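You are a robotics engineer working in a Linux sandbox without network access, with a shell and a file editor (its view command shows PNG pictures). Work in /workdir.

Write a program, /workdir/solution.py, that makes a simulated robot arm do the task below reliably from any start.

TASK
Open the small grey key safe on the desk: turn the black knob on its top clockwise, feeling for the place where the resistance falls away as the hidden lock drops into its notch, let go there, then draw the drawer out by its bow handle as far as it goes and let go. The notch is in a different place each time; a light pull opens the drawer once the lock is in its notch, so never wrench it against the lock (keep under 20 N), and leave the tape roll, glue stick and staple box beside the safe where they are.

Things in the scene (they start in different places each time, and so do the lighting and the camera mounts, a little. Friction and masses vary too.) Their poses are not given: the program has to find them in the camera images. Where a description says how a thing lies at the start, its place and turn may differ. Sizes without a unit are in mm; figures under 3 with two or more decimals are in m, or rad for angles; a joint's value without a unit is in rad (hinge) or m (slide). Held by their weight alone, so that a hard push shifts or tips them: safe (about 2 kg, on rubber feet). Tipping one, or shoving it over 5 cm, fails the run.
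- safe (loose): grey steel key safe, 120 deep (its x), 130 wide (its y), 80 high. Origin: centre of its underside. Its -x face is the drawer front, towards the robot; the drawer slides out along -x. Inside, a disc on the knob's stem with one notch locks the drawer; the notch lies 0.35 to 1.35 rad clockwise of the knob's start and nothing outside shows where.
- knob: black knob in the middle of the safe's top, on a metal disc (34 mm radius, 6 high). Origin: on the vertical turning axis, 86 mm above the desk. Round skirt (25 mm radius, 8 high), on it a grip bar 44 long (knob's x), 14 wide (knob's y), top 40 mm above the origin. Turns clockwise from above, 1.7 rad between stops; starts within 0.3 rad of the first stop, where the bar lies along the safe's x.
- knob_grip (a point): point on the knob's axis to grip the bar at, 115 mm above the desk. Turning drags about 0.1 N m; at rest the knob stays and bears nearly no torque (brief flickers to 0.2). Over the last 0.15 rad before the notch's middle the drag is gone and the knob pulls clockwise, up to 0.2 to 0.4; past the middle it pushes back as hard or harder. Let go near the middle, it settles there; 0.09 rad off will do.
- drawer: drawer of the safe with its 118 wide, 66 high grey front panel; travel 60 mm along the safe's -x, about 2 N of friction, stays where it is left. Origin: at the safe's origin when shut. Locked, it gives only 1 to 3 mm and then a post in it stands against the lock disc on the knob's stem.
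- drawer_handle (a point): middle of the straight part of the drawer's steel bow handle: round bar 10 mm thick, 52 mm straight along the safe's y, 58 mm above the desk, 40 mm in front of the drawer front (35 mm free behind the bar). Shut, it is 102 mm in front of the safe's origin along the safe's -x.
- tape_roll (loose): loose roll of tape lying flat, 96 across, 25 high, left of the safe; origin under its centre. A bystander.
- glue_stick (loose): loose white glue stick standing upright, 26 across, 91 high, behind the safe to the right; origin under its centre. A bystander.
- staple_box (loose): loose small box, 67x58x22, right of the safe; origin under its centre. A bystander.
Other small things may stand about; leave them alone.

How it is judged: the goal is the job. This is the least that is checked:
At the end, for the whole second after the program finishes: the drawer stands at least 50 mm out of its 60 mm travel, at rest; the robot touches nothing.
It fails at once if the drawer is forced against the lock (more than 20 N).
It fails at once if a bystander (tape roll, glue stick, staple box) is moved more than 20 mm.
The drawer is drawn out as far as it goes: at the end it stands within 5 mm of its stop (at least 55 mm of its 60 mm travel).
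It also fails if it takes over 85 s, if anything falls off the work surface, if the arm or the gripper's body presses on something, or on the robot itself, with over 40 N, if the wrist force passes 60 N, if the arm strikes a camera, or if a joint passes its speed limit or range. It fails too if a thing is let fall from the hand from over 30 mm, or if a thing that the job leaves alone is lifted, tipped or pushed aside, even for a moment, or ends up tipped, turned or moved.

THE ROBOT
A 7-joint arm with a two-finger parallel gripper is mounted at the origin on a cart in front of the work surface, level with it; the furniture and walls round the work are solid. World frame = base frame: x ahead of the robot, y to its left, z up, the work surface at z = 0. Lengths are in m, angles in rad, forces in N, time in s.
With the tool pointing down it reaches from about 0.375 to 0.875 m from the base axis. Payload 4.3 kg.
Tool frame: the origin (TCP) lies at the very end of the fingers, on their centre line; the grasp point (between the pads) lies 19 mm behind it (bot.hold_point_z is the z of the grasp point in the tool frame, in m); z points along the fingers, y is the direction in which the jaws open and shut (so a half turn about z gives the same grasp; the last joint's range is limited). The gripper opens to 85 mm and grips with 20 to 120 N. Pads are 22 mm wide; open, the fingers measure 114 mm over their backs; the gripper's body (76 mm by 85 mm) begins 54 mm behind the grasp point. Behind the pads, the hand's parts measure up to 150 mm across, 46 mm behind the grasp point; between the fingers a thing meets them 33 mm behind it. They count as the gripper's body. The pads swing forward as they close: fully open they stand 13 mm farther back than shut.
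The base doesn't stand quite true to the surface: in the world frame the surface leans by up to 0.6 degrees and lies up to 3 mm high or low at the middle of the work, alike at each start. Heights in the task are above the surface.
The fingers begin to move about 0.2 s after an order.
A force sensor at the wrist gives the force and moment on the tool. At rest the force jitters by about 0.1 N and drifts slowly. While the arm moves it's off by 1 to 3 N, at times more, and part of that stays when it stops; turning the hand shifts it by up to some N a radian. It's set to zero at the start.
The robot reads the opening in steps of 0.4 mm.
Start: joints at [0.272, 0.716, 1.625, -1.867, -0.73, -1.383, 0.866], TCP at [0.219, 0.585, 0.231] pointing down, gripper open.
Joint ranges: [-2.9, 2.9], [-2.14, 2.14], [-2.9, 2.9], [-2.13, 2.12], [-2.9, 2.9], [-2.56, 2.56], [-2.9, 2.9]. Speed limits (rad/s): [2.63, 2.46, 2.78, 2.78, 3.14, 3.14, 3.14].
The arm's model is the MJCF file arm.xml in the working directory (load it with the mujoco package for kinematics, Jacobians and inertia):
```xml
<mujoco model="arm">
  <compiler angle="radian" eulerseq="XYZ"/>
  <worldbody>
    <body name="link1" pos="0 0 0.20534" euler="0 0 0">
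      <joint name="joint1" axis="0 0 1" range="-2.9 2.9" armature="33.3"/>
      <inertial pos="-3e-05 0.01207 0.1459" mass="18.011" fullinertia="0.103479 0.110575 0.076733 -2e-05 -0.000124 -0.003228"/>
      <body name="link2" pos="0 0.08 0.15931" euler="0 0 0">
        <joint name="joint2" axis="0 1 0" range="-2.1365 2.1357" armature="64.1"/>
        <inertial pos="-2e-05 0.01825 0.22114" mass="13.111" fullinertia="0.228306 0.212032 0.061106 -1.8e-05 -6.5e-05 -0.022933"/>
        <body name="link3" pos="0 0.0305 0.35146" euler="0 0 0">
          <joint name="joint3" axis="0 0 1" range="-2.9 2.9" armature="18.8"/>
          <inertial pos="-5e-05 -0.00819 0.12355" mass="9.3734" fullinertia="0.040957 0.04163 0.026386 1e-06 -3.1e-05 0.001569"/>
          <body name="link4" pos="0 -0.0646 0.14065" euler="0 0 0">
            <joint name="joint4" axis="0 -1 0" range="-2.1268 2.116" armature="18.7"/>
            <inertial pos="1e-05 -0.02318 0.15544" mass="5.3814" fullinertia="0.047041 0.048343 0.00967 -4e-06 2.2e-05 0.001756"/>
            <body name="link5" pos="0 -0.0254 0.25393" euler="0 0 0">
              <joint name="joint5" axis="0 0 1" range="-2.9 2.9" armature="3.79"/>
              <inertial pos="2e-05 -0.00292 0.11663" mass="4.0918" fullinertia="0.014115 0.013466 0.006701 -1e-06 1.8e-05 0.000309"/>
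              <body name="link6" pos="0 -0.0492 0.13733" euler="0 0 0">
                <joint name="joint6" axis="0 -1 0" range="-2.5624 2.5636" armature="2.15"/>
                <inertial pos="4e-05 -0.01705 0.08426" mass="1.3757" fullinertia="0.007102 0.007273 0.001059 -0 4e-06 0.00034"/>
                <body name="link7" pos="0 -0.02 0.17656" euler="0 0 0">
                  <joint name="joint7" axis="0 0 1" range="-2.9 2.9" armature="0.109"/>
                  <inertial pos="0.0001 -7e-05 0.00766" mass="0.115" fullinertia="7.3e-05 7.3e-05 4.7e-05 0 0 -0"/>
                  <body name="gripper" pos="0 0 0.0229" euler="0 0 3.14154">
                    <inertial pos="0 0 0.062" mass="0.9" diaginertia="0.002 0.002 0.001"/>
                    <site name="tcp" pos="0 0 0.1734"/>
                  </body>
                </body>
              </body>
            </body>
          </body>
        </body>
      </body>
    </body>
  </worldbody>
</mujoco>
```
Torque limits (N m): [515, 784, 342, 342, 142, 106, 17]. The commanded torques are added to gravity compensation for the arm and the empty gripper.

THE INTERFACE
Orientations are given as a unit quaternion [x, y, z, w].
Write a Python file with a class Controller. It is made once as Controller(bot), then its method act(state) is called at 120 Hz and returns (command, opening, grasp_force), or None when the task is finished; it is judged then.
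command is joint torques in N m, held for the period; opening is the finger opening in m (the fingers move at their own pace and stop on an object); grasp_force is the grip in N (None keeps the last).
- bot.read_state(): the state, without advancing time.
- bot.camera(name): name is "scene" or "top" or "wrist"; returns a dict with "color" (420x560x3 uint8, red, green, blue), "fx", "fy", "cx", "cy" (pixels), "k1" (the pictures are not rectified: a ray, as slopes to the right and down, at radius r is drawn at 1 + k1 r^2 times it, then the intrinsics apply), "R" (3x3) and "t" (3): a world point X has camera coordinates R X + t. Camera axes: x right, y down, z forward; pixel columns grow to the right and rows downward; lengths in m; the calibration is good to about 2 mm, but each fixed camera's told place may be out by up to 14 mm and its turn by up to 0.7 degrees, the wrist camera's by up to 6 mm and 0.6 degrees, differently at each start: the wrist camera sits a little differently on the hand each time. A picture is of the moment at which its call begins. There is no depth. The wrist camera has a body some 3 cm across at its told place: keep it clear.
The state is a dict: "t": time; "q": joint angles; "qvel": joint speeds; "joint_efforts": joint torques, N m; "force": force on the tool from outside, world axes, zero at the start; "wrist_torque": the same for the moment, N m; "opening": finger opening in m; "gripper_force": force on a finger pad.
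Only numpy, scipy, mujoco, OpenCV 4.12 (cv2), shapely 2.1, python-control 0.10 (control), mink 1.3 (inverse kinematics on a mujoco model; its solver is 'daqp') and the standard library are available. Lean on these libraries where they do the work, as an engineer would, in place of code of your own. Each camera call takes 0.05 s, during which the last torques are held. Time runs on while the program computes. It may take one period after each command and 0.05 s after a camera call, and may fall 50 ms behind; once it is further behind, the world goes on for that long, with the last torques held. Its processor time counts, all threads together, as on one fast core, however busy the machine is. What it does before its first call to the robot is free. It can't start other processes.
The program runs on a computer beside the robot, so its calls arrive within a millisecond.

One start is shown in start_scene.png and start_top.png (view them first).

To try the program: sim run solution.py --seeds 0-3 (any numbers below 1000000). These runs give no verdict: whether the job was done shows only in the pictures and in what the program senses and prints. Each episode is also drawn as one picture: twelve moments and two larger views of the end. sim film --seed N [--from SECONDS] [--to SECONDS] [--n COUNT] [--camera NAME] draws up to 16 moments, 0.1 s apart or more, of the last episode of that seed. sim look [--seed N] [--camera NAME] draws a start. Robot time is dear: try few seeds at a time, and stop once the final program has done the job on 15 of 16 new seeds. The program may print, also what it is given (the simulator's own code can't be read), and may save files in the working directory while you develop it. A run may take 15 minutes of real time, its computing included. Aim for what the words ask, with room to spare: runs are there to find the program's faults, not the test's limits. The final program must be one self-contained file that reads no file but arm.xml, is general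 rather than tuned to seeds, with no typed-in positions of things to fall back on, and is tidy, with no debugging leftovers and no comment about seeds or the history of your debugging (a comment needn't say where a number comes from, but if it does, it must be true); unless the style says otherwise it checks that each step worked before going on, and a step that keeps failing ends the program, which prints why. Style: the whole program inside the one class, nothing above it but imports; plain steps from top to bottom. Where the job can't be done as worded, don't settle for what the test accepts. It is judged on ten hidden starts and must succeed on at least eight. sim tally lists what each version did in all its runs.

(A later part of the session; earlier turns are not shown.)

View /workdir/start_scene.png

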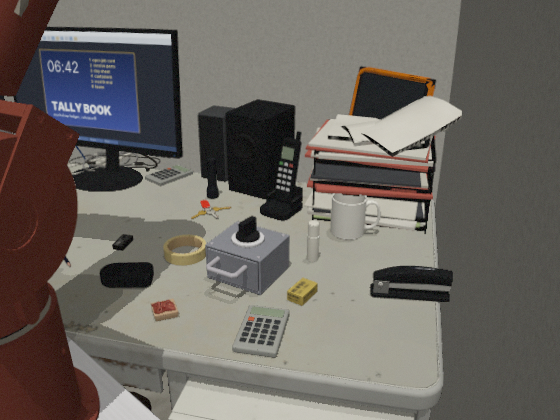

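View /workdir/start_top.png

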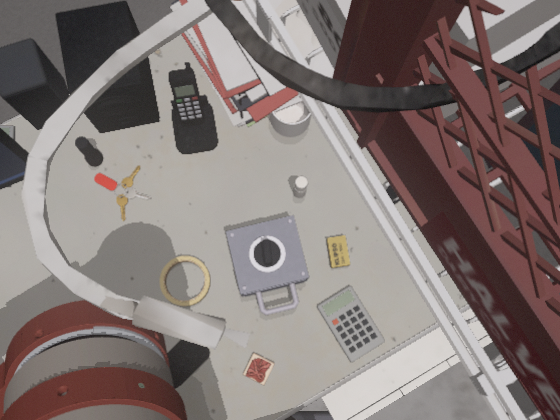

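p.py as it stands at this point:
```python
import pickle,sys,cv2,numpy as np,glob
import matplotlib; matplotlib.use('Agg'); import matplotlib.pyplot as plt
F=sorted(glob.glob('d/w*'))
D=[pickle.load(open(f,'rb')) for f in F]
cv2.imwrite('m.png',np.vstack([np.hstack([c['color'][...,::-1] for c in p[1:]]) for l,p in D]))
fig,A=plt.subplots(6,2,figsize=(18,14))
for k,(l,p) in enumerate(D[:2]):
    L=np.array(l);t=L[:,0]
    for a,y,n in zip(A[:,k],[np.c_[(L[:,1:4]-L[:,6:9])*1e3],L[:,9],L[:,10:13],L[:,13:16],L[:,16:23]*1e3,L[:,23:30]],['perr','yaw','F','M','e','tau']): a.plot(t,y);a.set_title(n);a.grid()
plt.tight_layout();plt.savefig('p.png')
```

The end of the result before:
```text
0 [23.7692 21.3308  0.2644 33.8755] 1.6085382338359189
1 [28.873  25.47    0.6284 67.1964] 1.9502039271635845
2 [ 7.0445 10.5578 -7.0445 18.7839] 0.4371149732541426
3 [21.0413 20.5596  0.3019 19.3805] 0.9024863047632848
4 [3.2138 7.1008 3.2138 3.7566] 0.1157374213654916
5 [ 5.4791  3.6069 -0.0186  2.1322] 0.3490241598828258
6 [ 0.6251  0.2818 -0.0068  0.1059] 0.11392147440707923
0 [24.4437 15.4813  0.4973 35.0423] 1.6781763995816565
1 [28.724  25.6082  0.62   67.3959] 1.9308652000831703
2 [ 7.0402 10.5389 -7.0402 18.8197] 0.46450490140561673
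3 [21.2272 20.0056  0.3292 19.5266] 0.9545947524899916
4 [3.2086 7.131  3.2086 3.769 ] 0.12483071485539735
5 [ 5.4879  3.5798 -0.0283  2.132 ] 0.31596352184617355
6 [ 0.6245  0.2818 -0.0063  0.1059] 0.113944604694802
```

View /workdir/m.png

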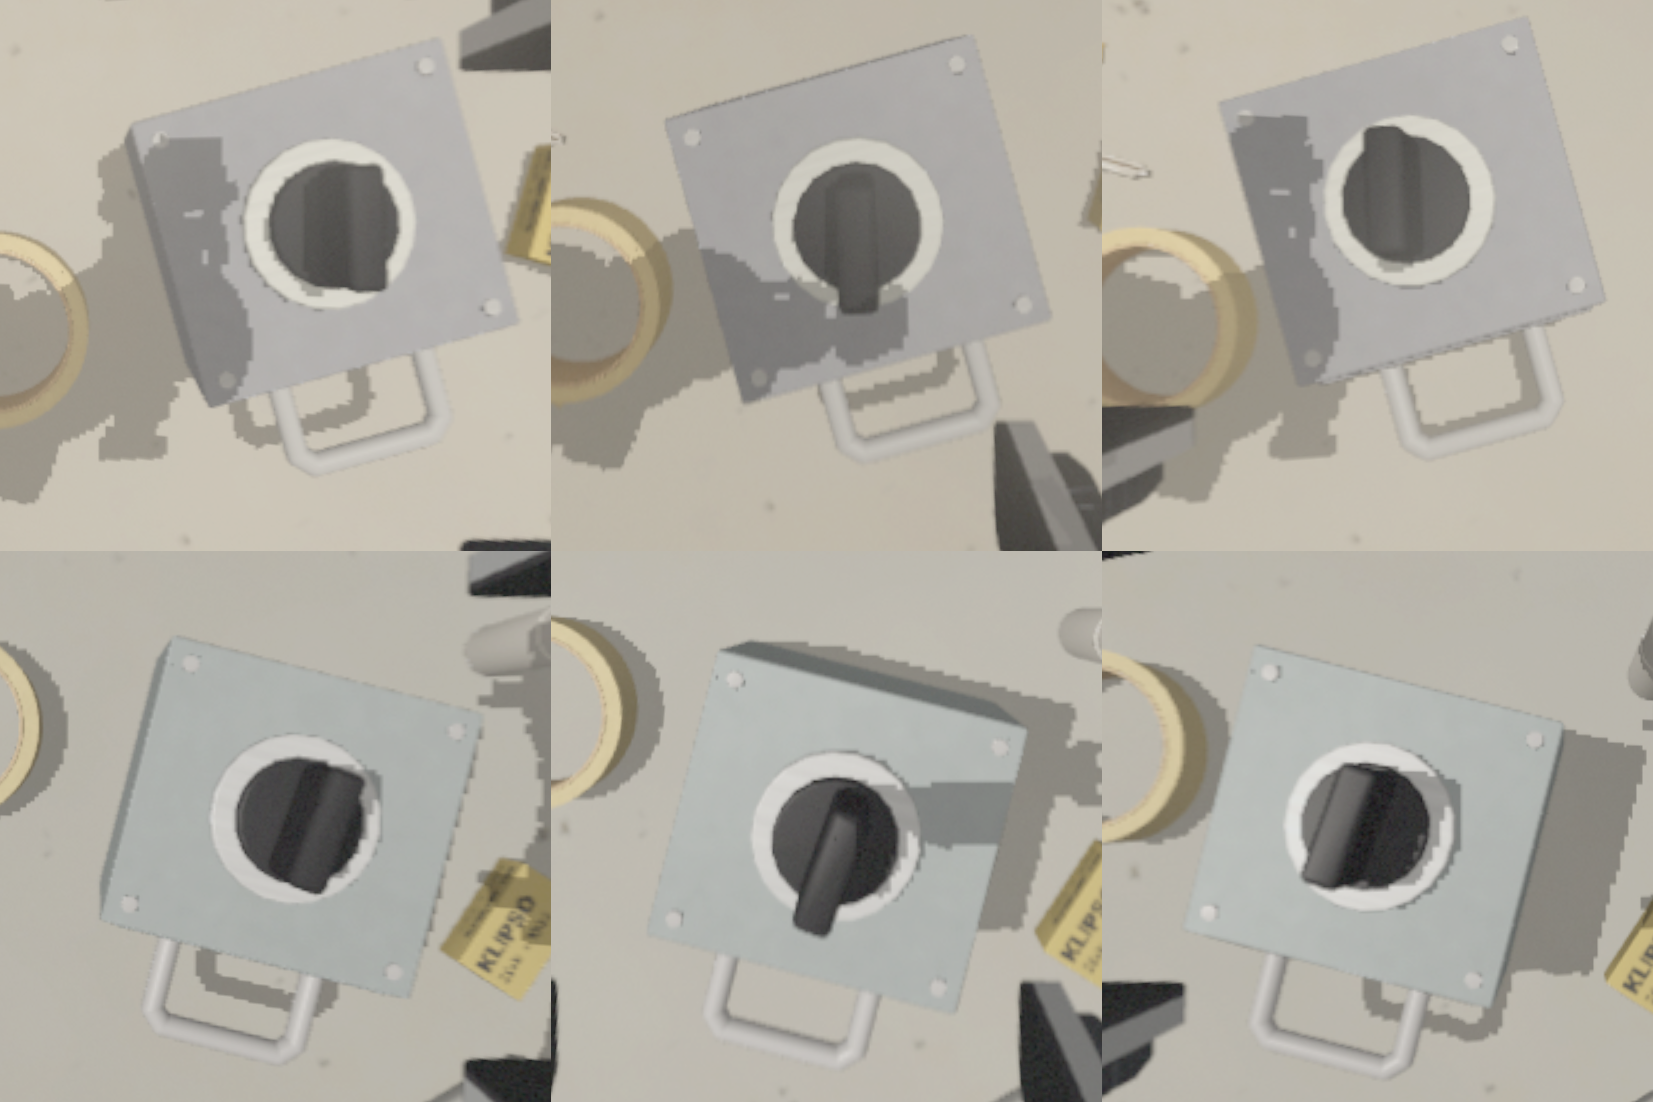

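```bash
cd /workdir; cat > solution.py <<'E'
import cv2
import mink
import mujoco
import numpy as np
from scipy.optimize import minimize


class Controller:
    """Opens the key safe: find it, turn its knob into the notch by feel, draw the drawer out.

    The steps are generators; each `yield` lets one control period pass. They steer `self.goal`
    (x, y, z and yaw of the downward-pointing hand, and the elbow joint), which `servo` follows.
    """

    class Failed(Exception):
        """A step did not work."""

    DT = 1 / 120
    TRIES = 3

    # Arm
    BANDWIDTH = 25.0
    DRY_FRICTION = np.array([24, 29, 14, 21, 6.4, 5.5, 0.62])
    VISCOUS_FRICTION = np.array([20, 25, 10, 20, 7, 3.6, 0.28])
    ELBOW = -0.95               # joint 3: with the elbow out to the left the hand reaches in farthest

    # Safe
    LID_Z = 0.080
    DISC_Z = 0.086
    HANDLE_X = -0.102
    HANDLE_Z = 0.058
    TRAVEL = 0.060
    KNOB_RANGE = 1.7

    # Heights of the fingertips
    LOOK_Z = 0.22
    CLEAR_Z = 0.15
    KNOB_GRIP_Z = 0.101
    HANDLE_GRIP_Z = 0.046       # shallow, so that the finger links stay above the lid

    # Finger openings
    WIDE = 0.085
    KNOB_OPENING = 0.040
    HANDLE_OPENING = 0.028

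    # Feel
    BUMP_FORCE = 8.0
    PULL_FORCE = 7.0
    NOTCH_PULL = 0.06
    STOP_TORQUE = 0.7

    def __init__(self, bot):
        self.bot = bot
        self.model = mujoco.MjModel.from_xml_path("arm.xml")
        self.data = mujoco.MjData(self.model)
        self.reference = mink.Configuration(self.model)
        self.hand_task = mink.FrameTask("tcp", "site", position_cost=1, orientation_cost=1)
        self.elbow_task = mink.PostureTask(self.model, cost=[0, 0, 0.3, 0, 0, 0, 0])
        self.edges = self.safe_edges()

        self.force = np.zeros(3)
        self.torque = 0.0
        self.sense(bot.read_state())
        self.reference.update(self.state["q"])
        self.goal = np.r_[self.tcp, self.yaw, self.state["q"][2]]
        self.smooth_q = self.reference.q
        self.smooth_v = np.zeros(7)
        self.integral = np.zeros(7)
        self.opening, self.grip = self.WIDE, 20.0
        self.steps = self.job()

    def act(self, state):
        self.sense(state)
        try:
            next(self.steps)
        except StopIteration:
            return None
        return self.servo(), self.opening, self.grip

    # ------------------------------------------------------------------ the job

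    def job(self):
        try:
            place = self.find_knob()
            yield from self.move([*place, self.LOOK_Z], np.pi / 2, 4.5, elbow=self.ELBOW)
        except self.Failed as why:
            print(f"Giving up: {why}")
            return
        for attempt in range(1, self.TRIES + 1):
            try:
                safe, bar_yaw = yield from self.survey(place)
                place = safe[:2]
                out = self.drawer_extension(self.side_views[-1])
                if out < 0.008:
                    yield from self.grip_knob(safe, bar_yaw)
                    yield from self.turn_to_notch(safe, rewind=attempt > 1)
                    yield from self.let_go(self.KNOB_OPENING)
                    out = 0.0
                yield from self.grip_handle(safe, out)
                yield from self.draw_drawer(safe, out)
                yield from self.let_go(self.HANDLE_OPENING)
                yield from self.check_drawer(safe)
                return
            except self.Failed as why:
                print(f"Attempt {attempt} failed: {why}")
                yield from self.let_go(self.release_opening)
        print("Giving up: the safe did not open.")

    def survey(self, place):
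        """Measure the safe (x, y, yaw) and the bar's yaw from two wrist views half a turn apart.

        The error of the camera's mounting turns with the hand, so it cancels in the mean.
        """
        self.opening = self.release_opening = self.WIDE
        side = np.pi / 2 if self.goal[3] > 0 else -np.pi / 2
        yield from self.move([*place, self.LOOK_Z], side)
        view = yield from self.look(place)
        if np.linalg.norm(view["pose"][:2] - place) > 0.03:
            place = view["pose"][:2]
            yield from self.move([*place, self.LOOK_Z], side)
            view = yield from self.look(place)
        yield from self.move([*place, self.LOOK_Z], -side)
        self.side_views = [view, (yield from self.look(place))]
        return self.combine(self.side_views)

    def look(self, place):
        """Take a wrist picture at rest and fit the safe in it."""
        yield from self.wait(0.3)
        view = self.picture("wrist")
        yield
        view["pose"] = self.rough_pose(view, place)
        yield
        view["pose"] = self.fit_pose(view, view["pose"])
        yield
        return view

    def grip_knob(self, safe, bar_yaw):
        self.opening = self.release_opening = self.KNOB_OPENING
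        yield from self.move([*safe[:2], self.CLEAR_Z], bar_yaw)
        yield from self.descend(self.KNOB_GRIP_Z)
        yield from self.close_on("knob", thickness=0.014, grip=50.0)

    def turn_to_notch(self, safe, rewind):
        """Turn clockwise until the knob first pulls and then starts to push back."""
        first_stop = safe[2]
        while rewind and self.goal[3] < first_stop - 0.08 and self.torque - self.torque_zero > -self.STOP_TORQUE:
            self.goal[3] += 0.5 * self.DT
            yield from self.comply()

        pulled_for = 0.0
        while True:
            resistance = self.torque - self.torque_zero
            in_notch = pulled_for > 0.15
            if in_notch and resistance > 0:
                break
            if resistance > self.STOP_TORQUE or self.goal[3] < first_stop - self.KNOB_RANGE:
                raise self.Failed("felt no notch in the knob's range")
            pulled_for = pulled_for + self.DT if resistance < -self.NOTCH_PULL or in_notch else 0.0
            self.goal[3] -= (0.12 if pulled_for > 0.05 else 0.25) * self.DT
            yield from self.comply()
        yield from self.comply(0.3)
        print(f"Notch felt {first_stop - self.yaw:.2f} rad from the first stop.")

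    def grip_handle(self, safe, out):
        self.opening = self.release_opening = self.HANDLE_OPENING
        handle = self.on_safe([*safe[:2], 0, safe[2]], np.array([self.HANDLE_X - out, 0, 0]))
        yield from self.move([*handle[:2], self.CLEAR_Z], safe[2] - np.pi / 2)
        yield from self.descend(self.HANDLE_GRIP_Z)
        yield from self.close_on("handle", thickness=0.010, grip=30.0)

    def draw_drawer(self, safe, out):
        """Pull until the drawer resists, creeping wherever the lock or the stop may be met."""
        outward = -np.array([np.cos(safe[2]), np.sin(safe[2]), 0])
        shut = self.tcp - out * outward
        speed = 0.0
        while (self.force_zero - self.force) @ outward < self.PULL_FORCE:
            out = (self.tcp - shut) @ outward
            if out > self.TRAVEL + 0.010:
                raise self.Failed("met no stop: the handle slipped or the safe slid")
            wanted = 0.020 if 0.007 < out < self.TRAVEL - 0.011 else 0.004
            speed += np.clip(wanted - speed, -0.06 * self.DT, 0.06 * self.DT)
            self.goal[:3] += speed * self.DT * outward
            yield from self.comply(except_along=outward)
        yield from self.comply(0.8)
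        if out < self.TRAVEL - 0.005:
            if out < 0.008:
                yield from self.move(shut, self.goal[3], 0.8)
            raise self.Failed(f"the drawer held fast {out * 1000:.0f} mm out")
        print(f"Stop felt after {out * 1000:.1f} mm.")

    def check_drawer(self, safe):
        self.opening = self.release_opening = self.WIDE
        above = self.on_safe([*safe[:2], 0, safe[2]], np.array([-0.05, 0, self.LOOK_Z]))
        yield from self.move(above, safe[2] - np.pi / 2)
        out = self.drawer_extension((yield from self.look(safe[:2])))
        if out < self.TRAVEL - 0.005:
            raise self.Failed(f"the drawer is seen only {out * 1000:.0f} mm out")
        print(f"Done: the drawer is seen {out * 1000:.1f} mm out.")

    # ------------------------------------------------------------------ motions

    def wait(self, seconds):
        for _ in range(round(seconds / self.DT)):
            yield

    def move(self, position, yaw, seconds=None, elbow=None, guarded=False):
        """Minimum-jerk straight move; a guarded one fails on touching anything."""
        start = self.goal.copy()
        change = np.r_[position, yaw, start[4] if elbow is None else elbow] - start
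        if seconds is None:
            seconds = 0.3 + max(np.linalg.norm(change[:3]) / 0.12, abs(change[3]) / 1.4)
        for s in np.linspace(0, 1, round(seconds / self.DT)):
            self.goal = start + change * s**3 * (10 - 15 * s + 6 * s**2)
            if guarded and np.linalg.norm(self.force - self.force_zero) > self.BUMP_FORCE:
                raise self.Failed(f"the hand bumped into something at z = {self.tcp[2]:.3f}")
            yield

    def tare(self):
        yield from self.wait(0.15)
        readings = []
        for _ in range(24):
            readings.append([*self.force, self.torque])
            yield
        *self.force_zero, self.torque_zero = np.median(readings, axis=0)
        self.force_zero = np.array(self.force_zero)

    def descend(self, z):
        yield from self.tare()
        seconds = 0.3 + (self.goal[2] - z) / 0.04
        yield from self.move([*self.goal[:2], z], self.goal[3], seconds, guarded=True)

    def comply(self, seconds=DT, except_along=np.zeros(3)):
        """Give way to forces on the hand, so that the safe is not shoved."""
        for _ in range(round(seconds / self.DT)):
            force = self.force - self.force_zero
            force -= (force @ except_along) * except_along
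            size = np.linalg.norm(force)
            if size > 1.5:
                self.goal[:3] += force / size * min(0.0005 * (size - 1.5), 0.005) * self.DT
            yield

    def close_on(self, name, thickness, grip):
        """Close the fingers at a creep, centring on the thing, then check that it is held."""
        yield from self.tare()
        self.grip = 20.0
        self.opening = thickness + 0.008
        yield from self.comply(0.3)
        while self.opening > thickness - 0.004:
            self.opening -= 0.012 * self.DT
            yield from self.comply()
        self.opening, self.grip = 0.0, grip
        yield from self.comply(0.7)
        if abs(self.state["opening"] - thickness) > 0.004 or self.state["gripper_force"] < 5:
            raise self.Failed(f"no grip on the {name}: the fingers are {self.state['opening'] * 1000:.0f} mm apart")

    def let_go(self, opening):
        self.opening = opening
        yield from self.wait(0.8)
        if self.state["opening"] < min(opening, self.HANDLE_OPENING) - 0.004:
            raise self.Failed("the fingers did not open")
        yield from self.move([*self.goal[:2], max(self.goal[2], self.CLEAR_Z)], self.goal[3])

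    # ------------------------------------------------------------------ arm control

    def sense(self, state):
        self.state = state
        self.data.qpos[:] = state["q"]
        mujoco.mj_forward(self.model, self.data)
        axes = self.data.site("tcp").xmat.reshape(3, 3)
        self.tcp = self.data.site("tcp").xpos.copy()
        self.yaw = np.arctan2(axes[1, 0], axes[0, 0])
        self.force += 0.3 * (state["force"] - self.force)
        self.torque += 0.2 * (state["wrist_torque"][2] - self.torque)

    def servo(self):
        """Inverse kinematics to the goal, a smoothing filter, and computed-torque PID."""
        turn = mink.SO3.from_z_radians(self.goal[3]) @ mink.SO3.from_x_radians(np.pi)
        self.hand_task.set_target(mink.SE3.from_rotation_and_translation(turn, self.goal[:3]))
        self.elbow_task.set_target(np.full(7, self.goal[4]))
        step = mink.solve_ik(self.reference, [self.hand_task, self.elbow_task], self.DT, "daqp", damping=1e-6)
        self.reference.integrate_inplace(step, self.DT)

        smooth_a = 40**2 * (self.reference.q - self.smooth_q) - 1.6 * 40 * self.smooth_v
        self.smooth_v += smooth_a * self.DT
        error = self.smooth_q - self.state["q"]
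        self.smooth_q = self.smooth_q + self.smooth_v * self.DT

        w = self.BANDWIDTH
        self.integral = np.clip(self.integral + error * self.DT, -0.002, 0.002)
        acceleration = smooth_a + w**2 * (error + 4 * self.integral) + 1.8 * w * (self.smooth_v - self.state["qvel"])
        torque = np.zeros(7)
        mujoco.mj_mulM(self.model, self.data, torque, acceleration)
        friction = 0.85 * self.DRY_FRICTION * np.tanh(self.smooth_v / 0.002) + self.VISCOUS_FRICTION * self.smooth_v
        return torque + friction

    # ------------------------------------------------------------------ vision

    def picture(self, name):
        """A camera view, with log brightness added: its steps are alike in light and in shade."""
        view = dict(self.bot.camera(name))
        view["log"] = np.log(view["color"].astype(np.float32) + 10)
        view["eye"] = -view["R"].T @ view["t"]
        return view

    @staticmethod
    def sample(view, key, points):
        """Image values at a 2-D array of world points."""
        local = points @ view["R"].T + view["t"]
        slopes = local[..., :2] / local[..., 2:]
        slopes *= 1 + view["k1"] * (slopes**2).sum(-1, keepdims=True)
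        pixels = (slopes * [view["fx"], view["fy"]] + [view["cx"], view["cy"]]).astype(np.float32)
        return cv2.remap(view[key], pixels, None, cv2.INTER_LINEAR)

    @staticmethod
    def grid(centre, z, half, step):
        """A level square of world points; rows go with x, columns with y."""
        n = round(half / step)
        x, y = np.mgrid[-n:n + 1, -n:n + 1] * step
        return np.stack([x + centre[0], y + centre[1], np.full(x.shape, z)], axis=-1)

    @staticmethod
    def on_safe(pose, points):
        """World place of points given in the frame of a safe at pose (x, y, z, yaw)."""
        c, s = np.cos(pose[3]), np.sin(pose[3])
        return points @ np.array([[c, s, 0], [-s, c, 0], [0, 0, 1]]) + pose[:3]

    def knob_likeness(self, view, points):
        """How much each point of a 2 mm grid looks like a black knob on a bright disc on grey."""
        patch = self.grid((0, 0), 0, 0.044, 0.002)[..., :2]
        radius = np.linalg.norm(patch, axis=-1)
        template = np.select([radius < 0.025, radius < 0.034], [0.1, 1.0], 0.65).astype(np.float32)
        ray = points.mean(axis=(0, 1)) - view["eye"]
        for height, width in ((0.008, 0.025), (0.016, 0.015), (0.024, 0.015), (0.032, 0.015)):
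            template[np.linalg.norm(patch + ray[:2] / ray[2] * height, axis=-1) < width] = 0.1
        image = self.sample(view, "color", points).min(axis=2).astype(np.float32)
        return np.pad(cv2.matchTemplate(image, template, cv2.TM_CCOEFF_NORMED), len(patch) // 2)

    def find_knob(self):
        """Rough place of the knob: where, within reach, the two fixed cameras best agree on it."""
        points = self.grid((0.5, 0), self.DISC_Z, 0.44, 0.002)
        maps = [self.knob_likeness(self.picture(name), points) for name in ("top", "scene")]
        slack = cv2.getStructuringElement(cv2.MORPH_ELLIPSE, (21, 21))
        score = sum(cv2.dilate(m, slack) + 0.1 * m for m in maps)
        reach = np.linalg.norm(points[..., :2], axis=-1)
        score[(reach < 0.45) | (reach > 0.85)] = 0
        if score.max() < 0.9:
            raise self.Failed("the fixed cameras do not see the safe")
        return points[np.unravel_index(score.argmax(), score.shape)][:2]

    @staticmethod
    def straddle(points, normals, gap=0.0009):
        """Pairs of points just inside and just outside an outline."""
        return np.stack([points - gap * np.asarray(normals), points + gap * np.asarray(normals)])

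    def safe_edges(self):
        """The outlines seen from above, in the safe's frame."""
        def circle(centre, radius, count):
            angles = np.linspace(0, 2 * np.pi, count, endpoint=False)
            normals = np.c_[np.cos(angles), np.sin(angles), np.zeros(count)]
            return self.straddle(np.add(centre, radius * normals), normals)

        def line(start, end, normal):
            return self.straddle(np.linspace(start, end, 30), normal)

        z = self.LID_Z
        screws = [circle((x, y, z + 0.001), 0.0035, 12) for x in (-0.05, 0.05) for y in (-0.055, 0.055)]
        lid = [line((s * 0.06, -0.063, z), (s * 0.06, 0.063, z), (s, 0, 0)) for s in (-1, 1)]
        lid += [line((-0.058, s * 0.065, z), (0.058, s * 0.065, z), (0, s, 0)) for s in (-1, 1)]
        x, z = self.HANDLE_X, self.HANDLE_Z
        handle = [line((x + s * 0.005, -0.022, z), (x + s * 0.005, 0.022, z), (s, 0, 0)) for s in (-1, 1)]
        return {"disc": circle((0, 0, self.DISC_Z), 0.034, 90), "screws": np.hstack(screws),
                "lid": np.hstack(lid), "handle": np.hstack(handle)}

    def contrast(self, view, pose, name, bright_inside=False):
        """How well an outline lies on edges in the picture, up to 1."""
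        inside, outside = self.sample(view, "log", self.on_safe(pose, self.edges[name]))
        step = (inside - outside).mean(axis=1) if bright_inside else np.abs(inside - outside).mean(axis=1)
        return np.mean(step / (np.abs(step) + 0.15))

    def pose_score(self, view, pose):
        return (self.contrast(view, pose, "disc", True) + self.contrast(view, pose, "screws", True)
                + self.contrast(view, pose, "lid"))

    def rough_pose(self, view, place):
        points = self.grid(place, self.DISC_Z, 0.13, 0.002)
        likeness = self.knob_likeness(view, points)
        if likeness.max() < 0.6:
            raise self.Failed("the wrist camera does not see the knob")
        x, y, _ = points[np.unravel_index(likeness.argmax(), likeness.shape)]
        facing = np.arctan2(y, x)
        poses = [np.array([x, y, z, facing + turn])
                 for z in (-0.005, 0, 0.005) for turn in np.arange(-0.9, 0.9, 0.02)]
        return max(poses, key=lambda pose: self.pose_score(view, pose))

    def fit_pose(self, view, pose):
        simplex = pose + np.vstack([np.zeros(4), np.diag([0.0015, 0.0015, 0.004, 0.02])])
        fit = minimize(lambda p: -self.pose_score(view, p), pose, method="Nelder-Mead",
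                       options={"initial_simplex": simplex, "xatol": 1e-4, "fatol": 1e-3})
        if -fit.fun < 0.6:
            raise self.Failed("the safe's outline does not fit the wrist picture")
        return fit.x

    def combine(self, views):
        """The safe (x, y, yaw) and the bar's yaw from two opposite views."""
        poses = np.array([view["pose"] for view in views])
        if abs(poses[0, 3] - poses[1, 3]) > 0.05 or np.linalg.norm(poses[0, :2] - poses[1, :2]) > 0.03:
            raise self.Failed("the two wrist views of the safe disagree")
        height, yaw = poses[:, 2:].mean(axis=0)
        centres = []
        for view, pose in zip(views, poses):
            ray = pose[:3] + [0, 0, self.DISC_Z] - view["eye"]
            centres.append(pose[:2] + ray[:2] / ray[2] * (height - pose[2]))
        turns = np.arange(-self.KNOB_RANGE - 0.1, 0.1, 0.02)
        sharpness = sum(self.bar_sharpness(view, turns) for view in views)
        return np.r_[np.mean(centres, axis=0), yaw], yaw + turns[sharpness.argmax()]

    def bar_sharpness(self, view, turns):
        """For each turn of the knob, how strongly its shading runs in stripes along the bar."""
        strip = self.grid((0, 0), self.DISC_Z + 0.022, 0.014, 0.001)
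        sharpness = []
        for turn in turns:
            shade = self.sample(view, "log", self.on_safe(view["pose"] + [0, 0, 0, turn], strip)).mean(axis=2)
            steps = np.median(shade[:, 2:] - shade[:, :-2], axis=0)
            sharpness.append(np.abs(steps).sum())
        return np.array(sharpness)

    def drawer_extension(self, view):
        outs = np.arange(-0.004, self.TRAVEL + 0.006, 0.0005)
        poses = [np.r_[self.on_safe(view["pose"], np.array([-out, 0, 0])), view["pose"][3]] for out in outs]
        return outs[np.argmax([self.contrast(view, pose, "handle") for pose in poses])]
E
cat > off.py <<'E'
import pickle,glob,time,numpy as np,cv2,sys
from solution import Controller
np.set_printoptions(precision=4,suppress=True,linewidth=150)
class B:
    def read_state(s): return pickle.load(open('d/p000.pkl','rb'))['state']
    def camera(s,n): return s.c[n]
b=B();C=Controller(b)
if __name__=='__main__':
  for f in sorted(glob.glob('d/p*')):
    b.c=pickle.load(open(f,'rb'));t=time.process_time();print(C.find_knob(),time.process_time()-t)
    pts=C.grid((.5,0),.086,.44,.002);r=np.linalg.norm(pts[...,:2],axis=-1)
    for n in('top','scene'):
        S=C.knob_likeness(C.picture(n),pts);S[(r<.45)|(r>.85)]=0;o=[]
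        for k in range(2):
            _,s,_,(j,i)=cv2.minMaxLoc(S);o+=[round(s,2),pts[i,j,:2]];cv2.circle(S,(j,i),20,0,-1)
        print('  ',n,*o)
  for f in sorted(glob.glob('d/w*')):
    l,p=pickle.load(open(f,'rb'));V=[]
    for c in p[1:4]:
        b.c={'wrist':c};v=C.picture('wrist');t=time.process_time();r=C.rough_pose(v,l[-1][1:3]);t1=time.process_time();v['pose']=C.fit_pose(v,r);t2=time.process_time()
        T=np.arange(-1.8,.1,.02);s=C.bar_sharpness(v,T)
        print(r,v['pose'],np.array([C.contrast(v,v['pose'],n,n!='lid') for n in('disc','screws','lid')]),np.array([t1-t,t2-t1]),T[s.argmax()],C.drawer_extension(v));V.append(v)
    print(C.combine(V[::2]))
E
OMP_NUM_THREADS=1 python off.py
```

```text
[0.554 0.038] 0.06990238999999998
   top 0.93 [0.556 0.038] 0.61 [ 0.52  -0.098]
   scene 0.91 [0.542 0.046] 0.7 [ 0.424 -0.18 ]
[0.612 0.018] 0.060587500000000016
   top 0.88 [0.614 0.018] 0.56 [ 0.532 -0.104]
   scene 0.87 [0.592 0.022] 0.73 [ 0.428 -0.194]
[0.61  0.134] 0.061509419999999926
   top 0.92 [0.61  0.136] 0.61 [0.592 0.002]
   scene 0.92 [0.622 0.118] 0.66 [ 0.512 -0.118]
[ 0.592 -0.016] 0.058362930000000035
   top 0.93 [ 0.59  -0.016] 0.61 [ 0.526 -0.14 ]
   scene 0.91 [ 0.592 -0.014] 0.66 [ 0.438 -0.24 ]
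[0.616  0.116  0.     0.2661] [ 0.616   0.1153 -0.0016  0.2686] [0.5258 0.4668 0.4626] [0.0347 0.0128] -0.23999999999999866 -0.0005
[ 0.616   0.124  -0.005   0.2786] [ 0.6162  0.1232 -0.003   0.2714] [0.4964 0.4761 0.4615] [0.0341 0.0119] -0.21999999999999864 -0.0005
[0.624  0.122  0.     0.2731] [ 0.625   0.1227 -0.0028  0.273 ] [0.5599 0.4091 0.4713] [0.0343 0.0115] -0.23999999999999866 0.001
(array([0.6204, 0.1188, 0.2708]), np.float64(0.03081816320562042))
[ 0.602   0.01   -0.005  -0.2434] [ 0.602   0.0106 -0.004  -0.2516] [0.502  0.4114 0.4272] [0.0355 0.0111] -0.019999999999998463 -0.001
[ 0.596   0.014   0.     -0.2565] [ 0.5952  0.0143 -0.0037 -0.2494] [0.5037 0.4122 0.4484] [0.0352 0.0136] -0.07999999999999852 -0.001
[ 0.598   0.02    0.     -0.2266] [ 0.5987  0.0215 -0.0045 -0.2489] [0.5263 0.4327 0.4578] [0.0356 0.0137] -0.07999999999999852 -0.0005
(array([ 0.6003,  0.016 , -0.2502]), np.float64(-0.3502454944261954))
```

```bash
cd /workdir; cat > wrap.txt <<'E'

import pickle, os
Base=Controller
class Controller(Base):
    def __init__(s,bot):
        s.log=[];s.pics=[];s.force_zero=np.zeros(3);s.torque_zero=0
        super().__init__(bot)
    def picture(s,n):
        v=super().picture(n);s.pics.append(v);return v
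    def combine(s,v):
        r=super().combine(v);print('survey',r,[x['pose'].round(4) for x in v]);return r
    def act(s,st):
        r=super().act(st)
        s.log.append(np.r_[st['t'],s.goal,s.tcp,s.yaw,st['force']-s.force_zero,st['wrist_torque']-[0,0,s.torque_zero],st['opening'],st['gripper_force'],st['q']])
        if r is None:
            for v in s.pics: v.pop('log')
            print('last fit',s.pics[-1].get('pose'))
            n='d/r%02d_%d.pkl'%(len(os.listdir('d')),s.pics[0]['t'][0]*1e5);print(n)
            pickle.dump((np.array(s.log),s.pics),open(n,'wb'))
        return r
E
cat > p.py <<'E'
import pickle,sys,numpy as np,glob
import matplotlib; matplotlib.use('Agg'); import matplotlib.pyplot as plt
F=sorted(glob.glob('d/r*'))[-int(sys.argv[1]):]
fig,A=plt.subplots(6,len(F),figsize=(20,14),squeeze=False)
for k,f in enumerate(F):
    L=pickle.load(open(f,'rb'))[0];L=L[L[:,0]>11];t=L[:,0]
    i=np.argmax(L[:,8]<.11)
    for a,y,n in zip(A[:,k],[np.clip((L[:,6:8]-L[i,6:8])*1e3,-3,3),L[:,8],L[:,9],L[:,10:13],L[:,15],np.c_[L[:,16]*1e3,L[:,17]]],['xy '+f,'z','yaw','F','Mz','open/grip']): a.plot(t,y);a.set_title(n);a.grid()
plt.tight_layout();plt.savefig('p.png')
E
cat solution.py wrap.txt > dev.py; sim run dev.py --seeds 0-1; python p.py 2
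```

View /workdir/p.png

```text
seed 0: ran (82.95 s, 0.11 s of it while the program computed)
  peaks (forces smoothed over 0.04 s; joint_speed as a share of its limit): {'wrist_N': 17.33, 'joint_speed': 0.74}
  printed:
    survey (array([ 0.58357883, -0.0150257 , -0.28922922]), np.float64(-0.28922922145674906)) [array([ 5.842e-01, -1.920e-02, -4.000e-04, -2.898e-01]), array([ 0.583 , -0.0107, -0.0013, -0.2887])]
    Notch felt 0.74 rad from the first stop.
    Stop felt after 59.8 mm.
    Attempt 1 failed: the drawer is seen only 13 mm out
    survey (array([ 0.58367709, -0.01505121, -0.28443207]), np.float64(-0.9644320709148345)) [array([ 0.5832, -0.0108, -0.0006, -0.2821]), array([ 0.5842, -0.0194, -0.0009, -0.2868])]
    Notch felt 0.72 rad from the first stop.
    Attempt 2 failed: the hand bumped into something at z = 0.070
    survey (array([ 0.58367709, -0.01504746, -0.28497195]), np.float64(-1.044971945861123)) [array([ 0.5831, -0.0107, -0.0009, -0.2835]), array([ 5.843e-01, -1.920e-02, -4.000e-04, -2.865e-01])]
    Notch felt 0.75 rad from the first stop.
    Attempt 3 failed: the hand bumped into something at z = 0.070
    Giving up: the safe did not open.
    last fit [ 5.84311630e-01 -1.92071748e-02 -3.96622203e-04 -2.86473247e-01]
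    d/r07_5253.pkl
seed 1: ran (67.2 s, 0.1 s of it while the program computed)
  peaks (forces smoothed over 0.04 s; joint_speed as a share of its limit): {'wrist_N': 20.25, 'joint_speed': 0.74}
  printed:
    survey (array([0.62040377, 0.1188453 , 0.27012702]), np.float64(-0.009872982932963292)) [array([ 0.6159,  0.1153, -0.0015,  0.2692]), array([ 0.625 ,  0.1227, -0.0026,  0.271 ])]
    Notch felt 0.86 rad from the first stop.
    Stop felt after 60.1 mm.
    Attempt 1 failed: the drawer is seen only 14 mm out
    survey (array([0.62025668, 0.11907054, 0.27139881]), np.float64(-0.6086011891845824)) [array([ 0.6248,  0.123 , -0.0027,  0.2728]), array([ 0.6158,  0.1154, -0.0016,  0.2699])]
    Attempt 2 failed: no grip on the handle: the fingers are 3 mm apart
    survey (array([0.61286833, 0.1170807 , 0.26894582]), np.float64(-0.5910541819259693)) [array([ 0.6173,  0.121 , -0.0028,  0.269 ]), array([ 0.6085,  0.1134, -0.0017,  0.2689])]
    Attempt 3 failed: no grip on the handle: the fingers are 3 mm apart
    Giving up: the safe did not open.
    last fit [ 0.60846491  0.11344615 -0.00173876  0.26890752]
    d/r06_5491.pkl
seed 0 drawn, picture: /workdir/pics/film_8_0.png
seed 1 drawn, picture: /workdir/pics/film_8_1.png
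2 run
```

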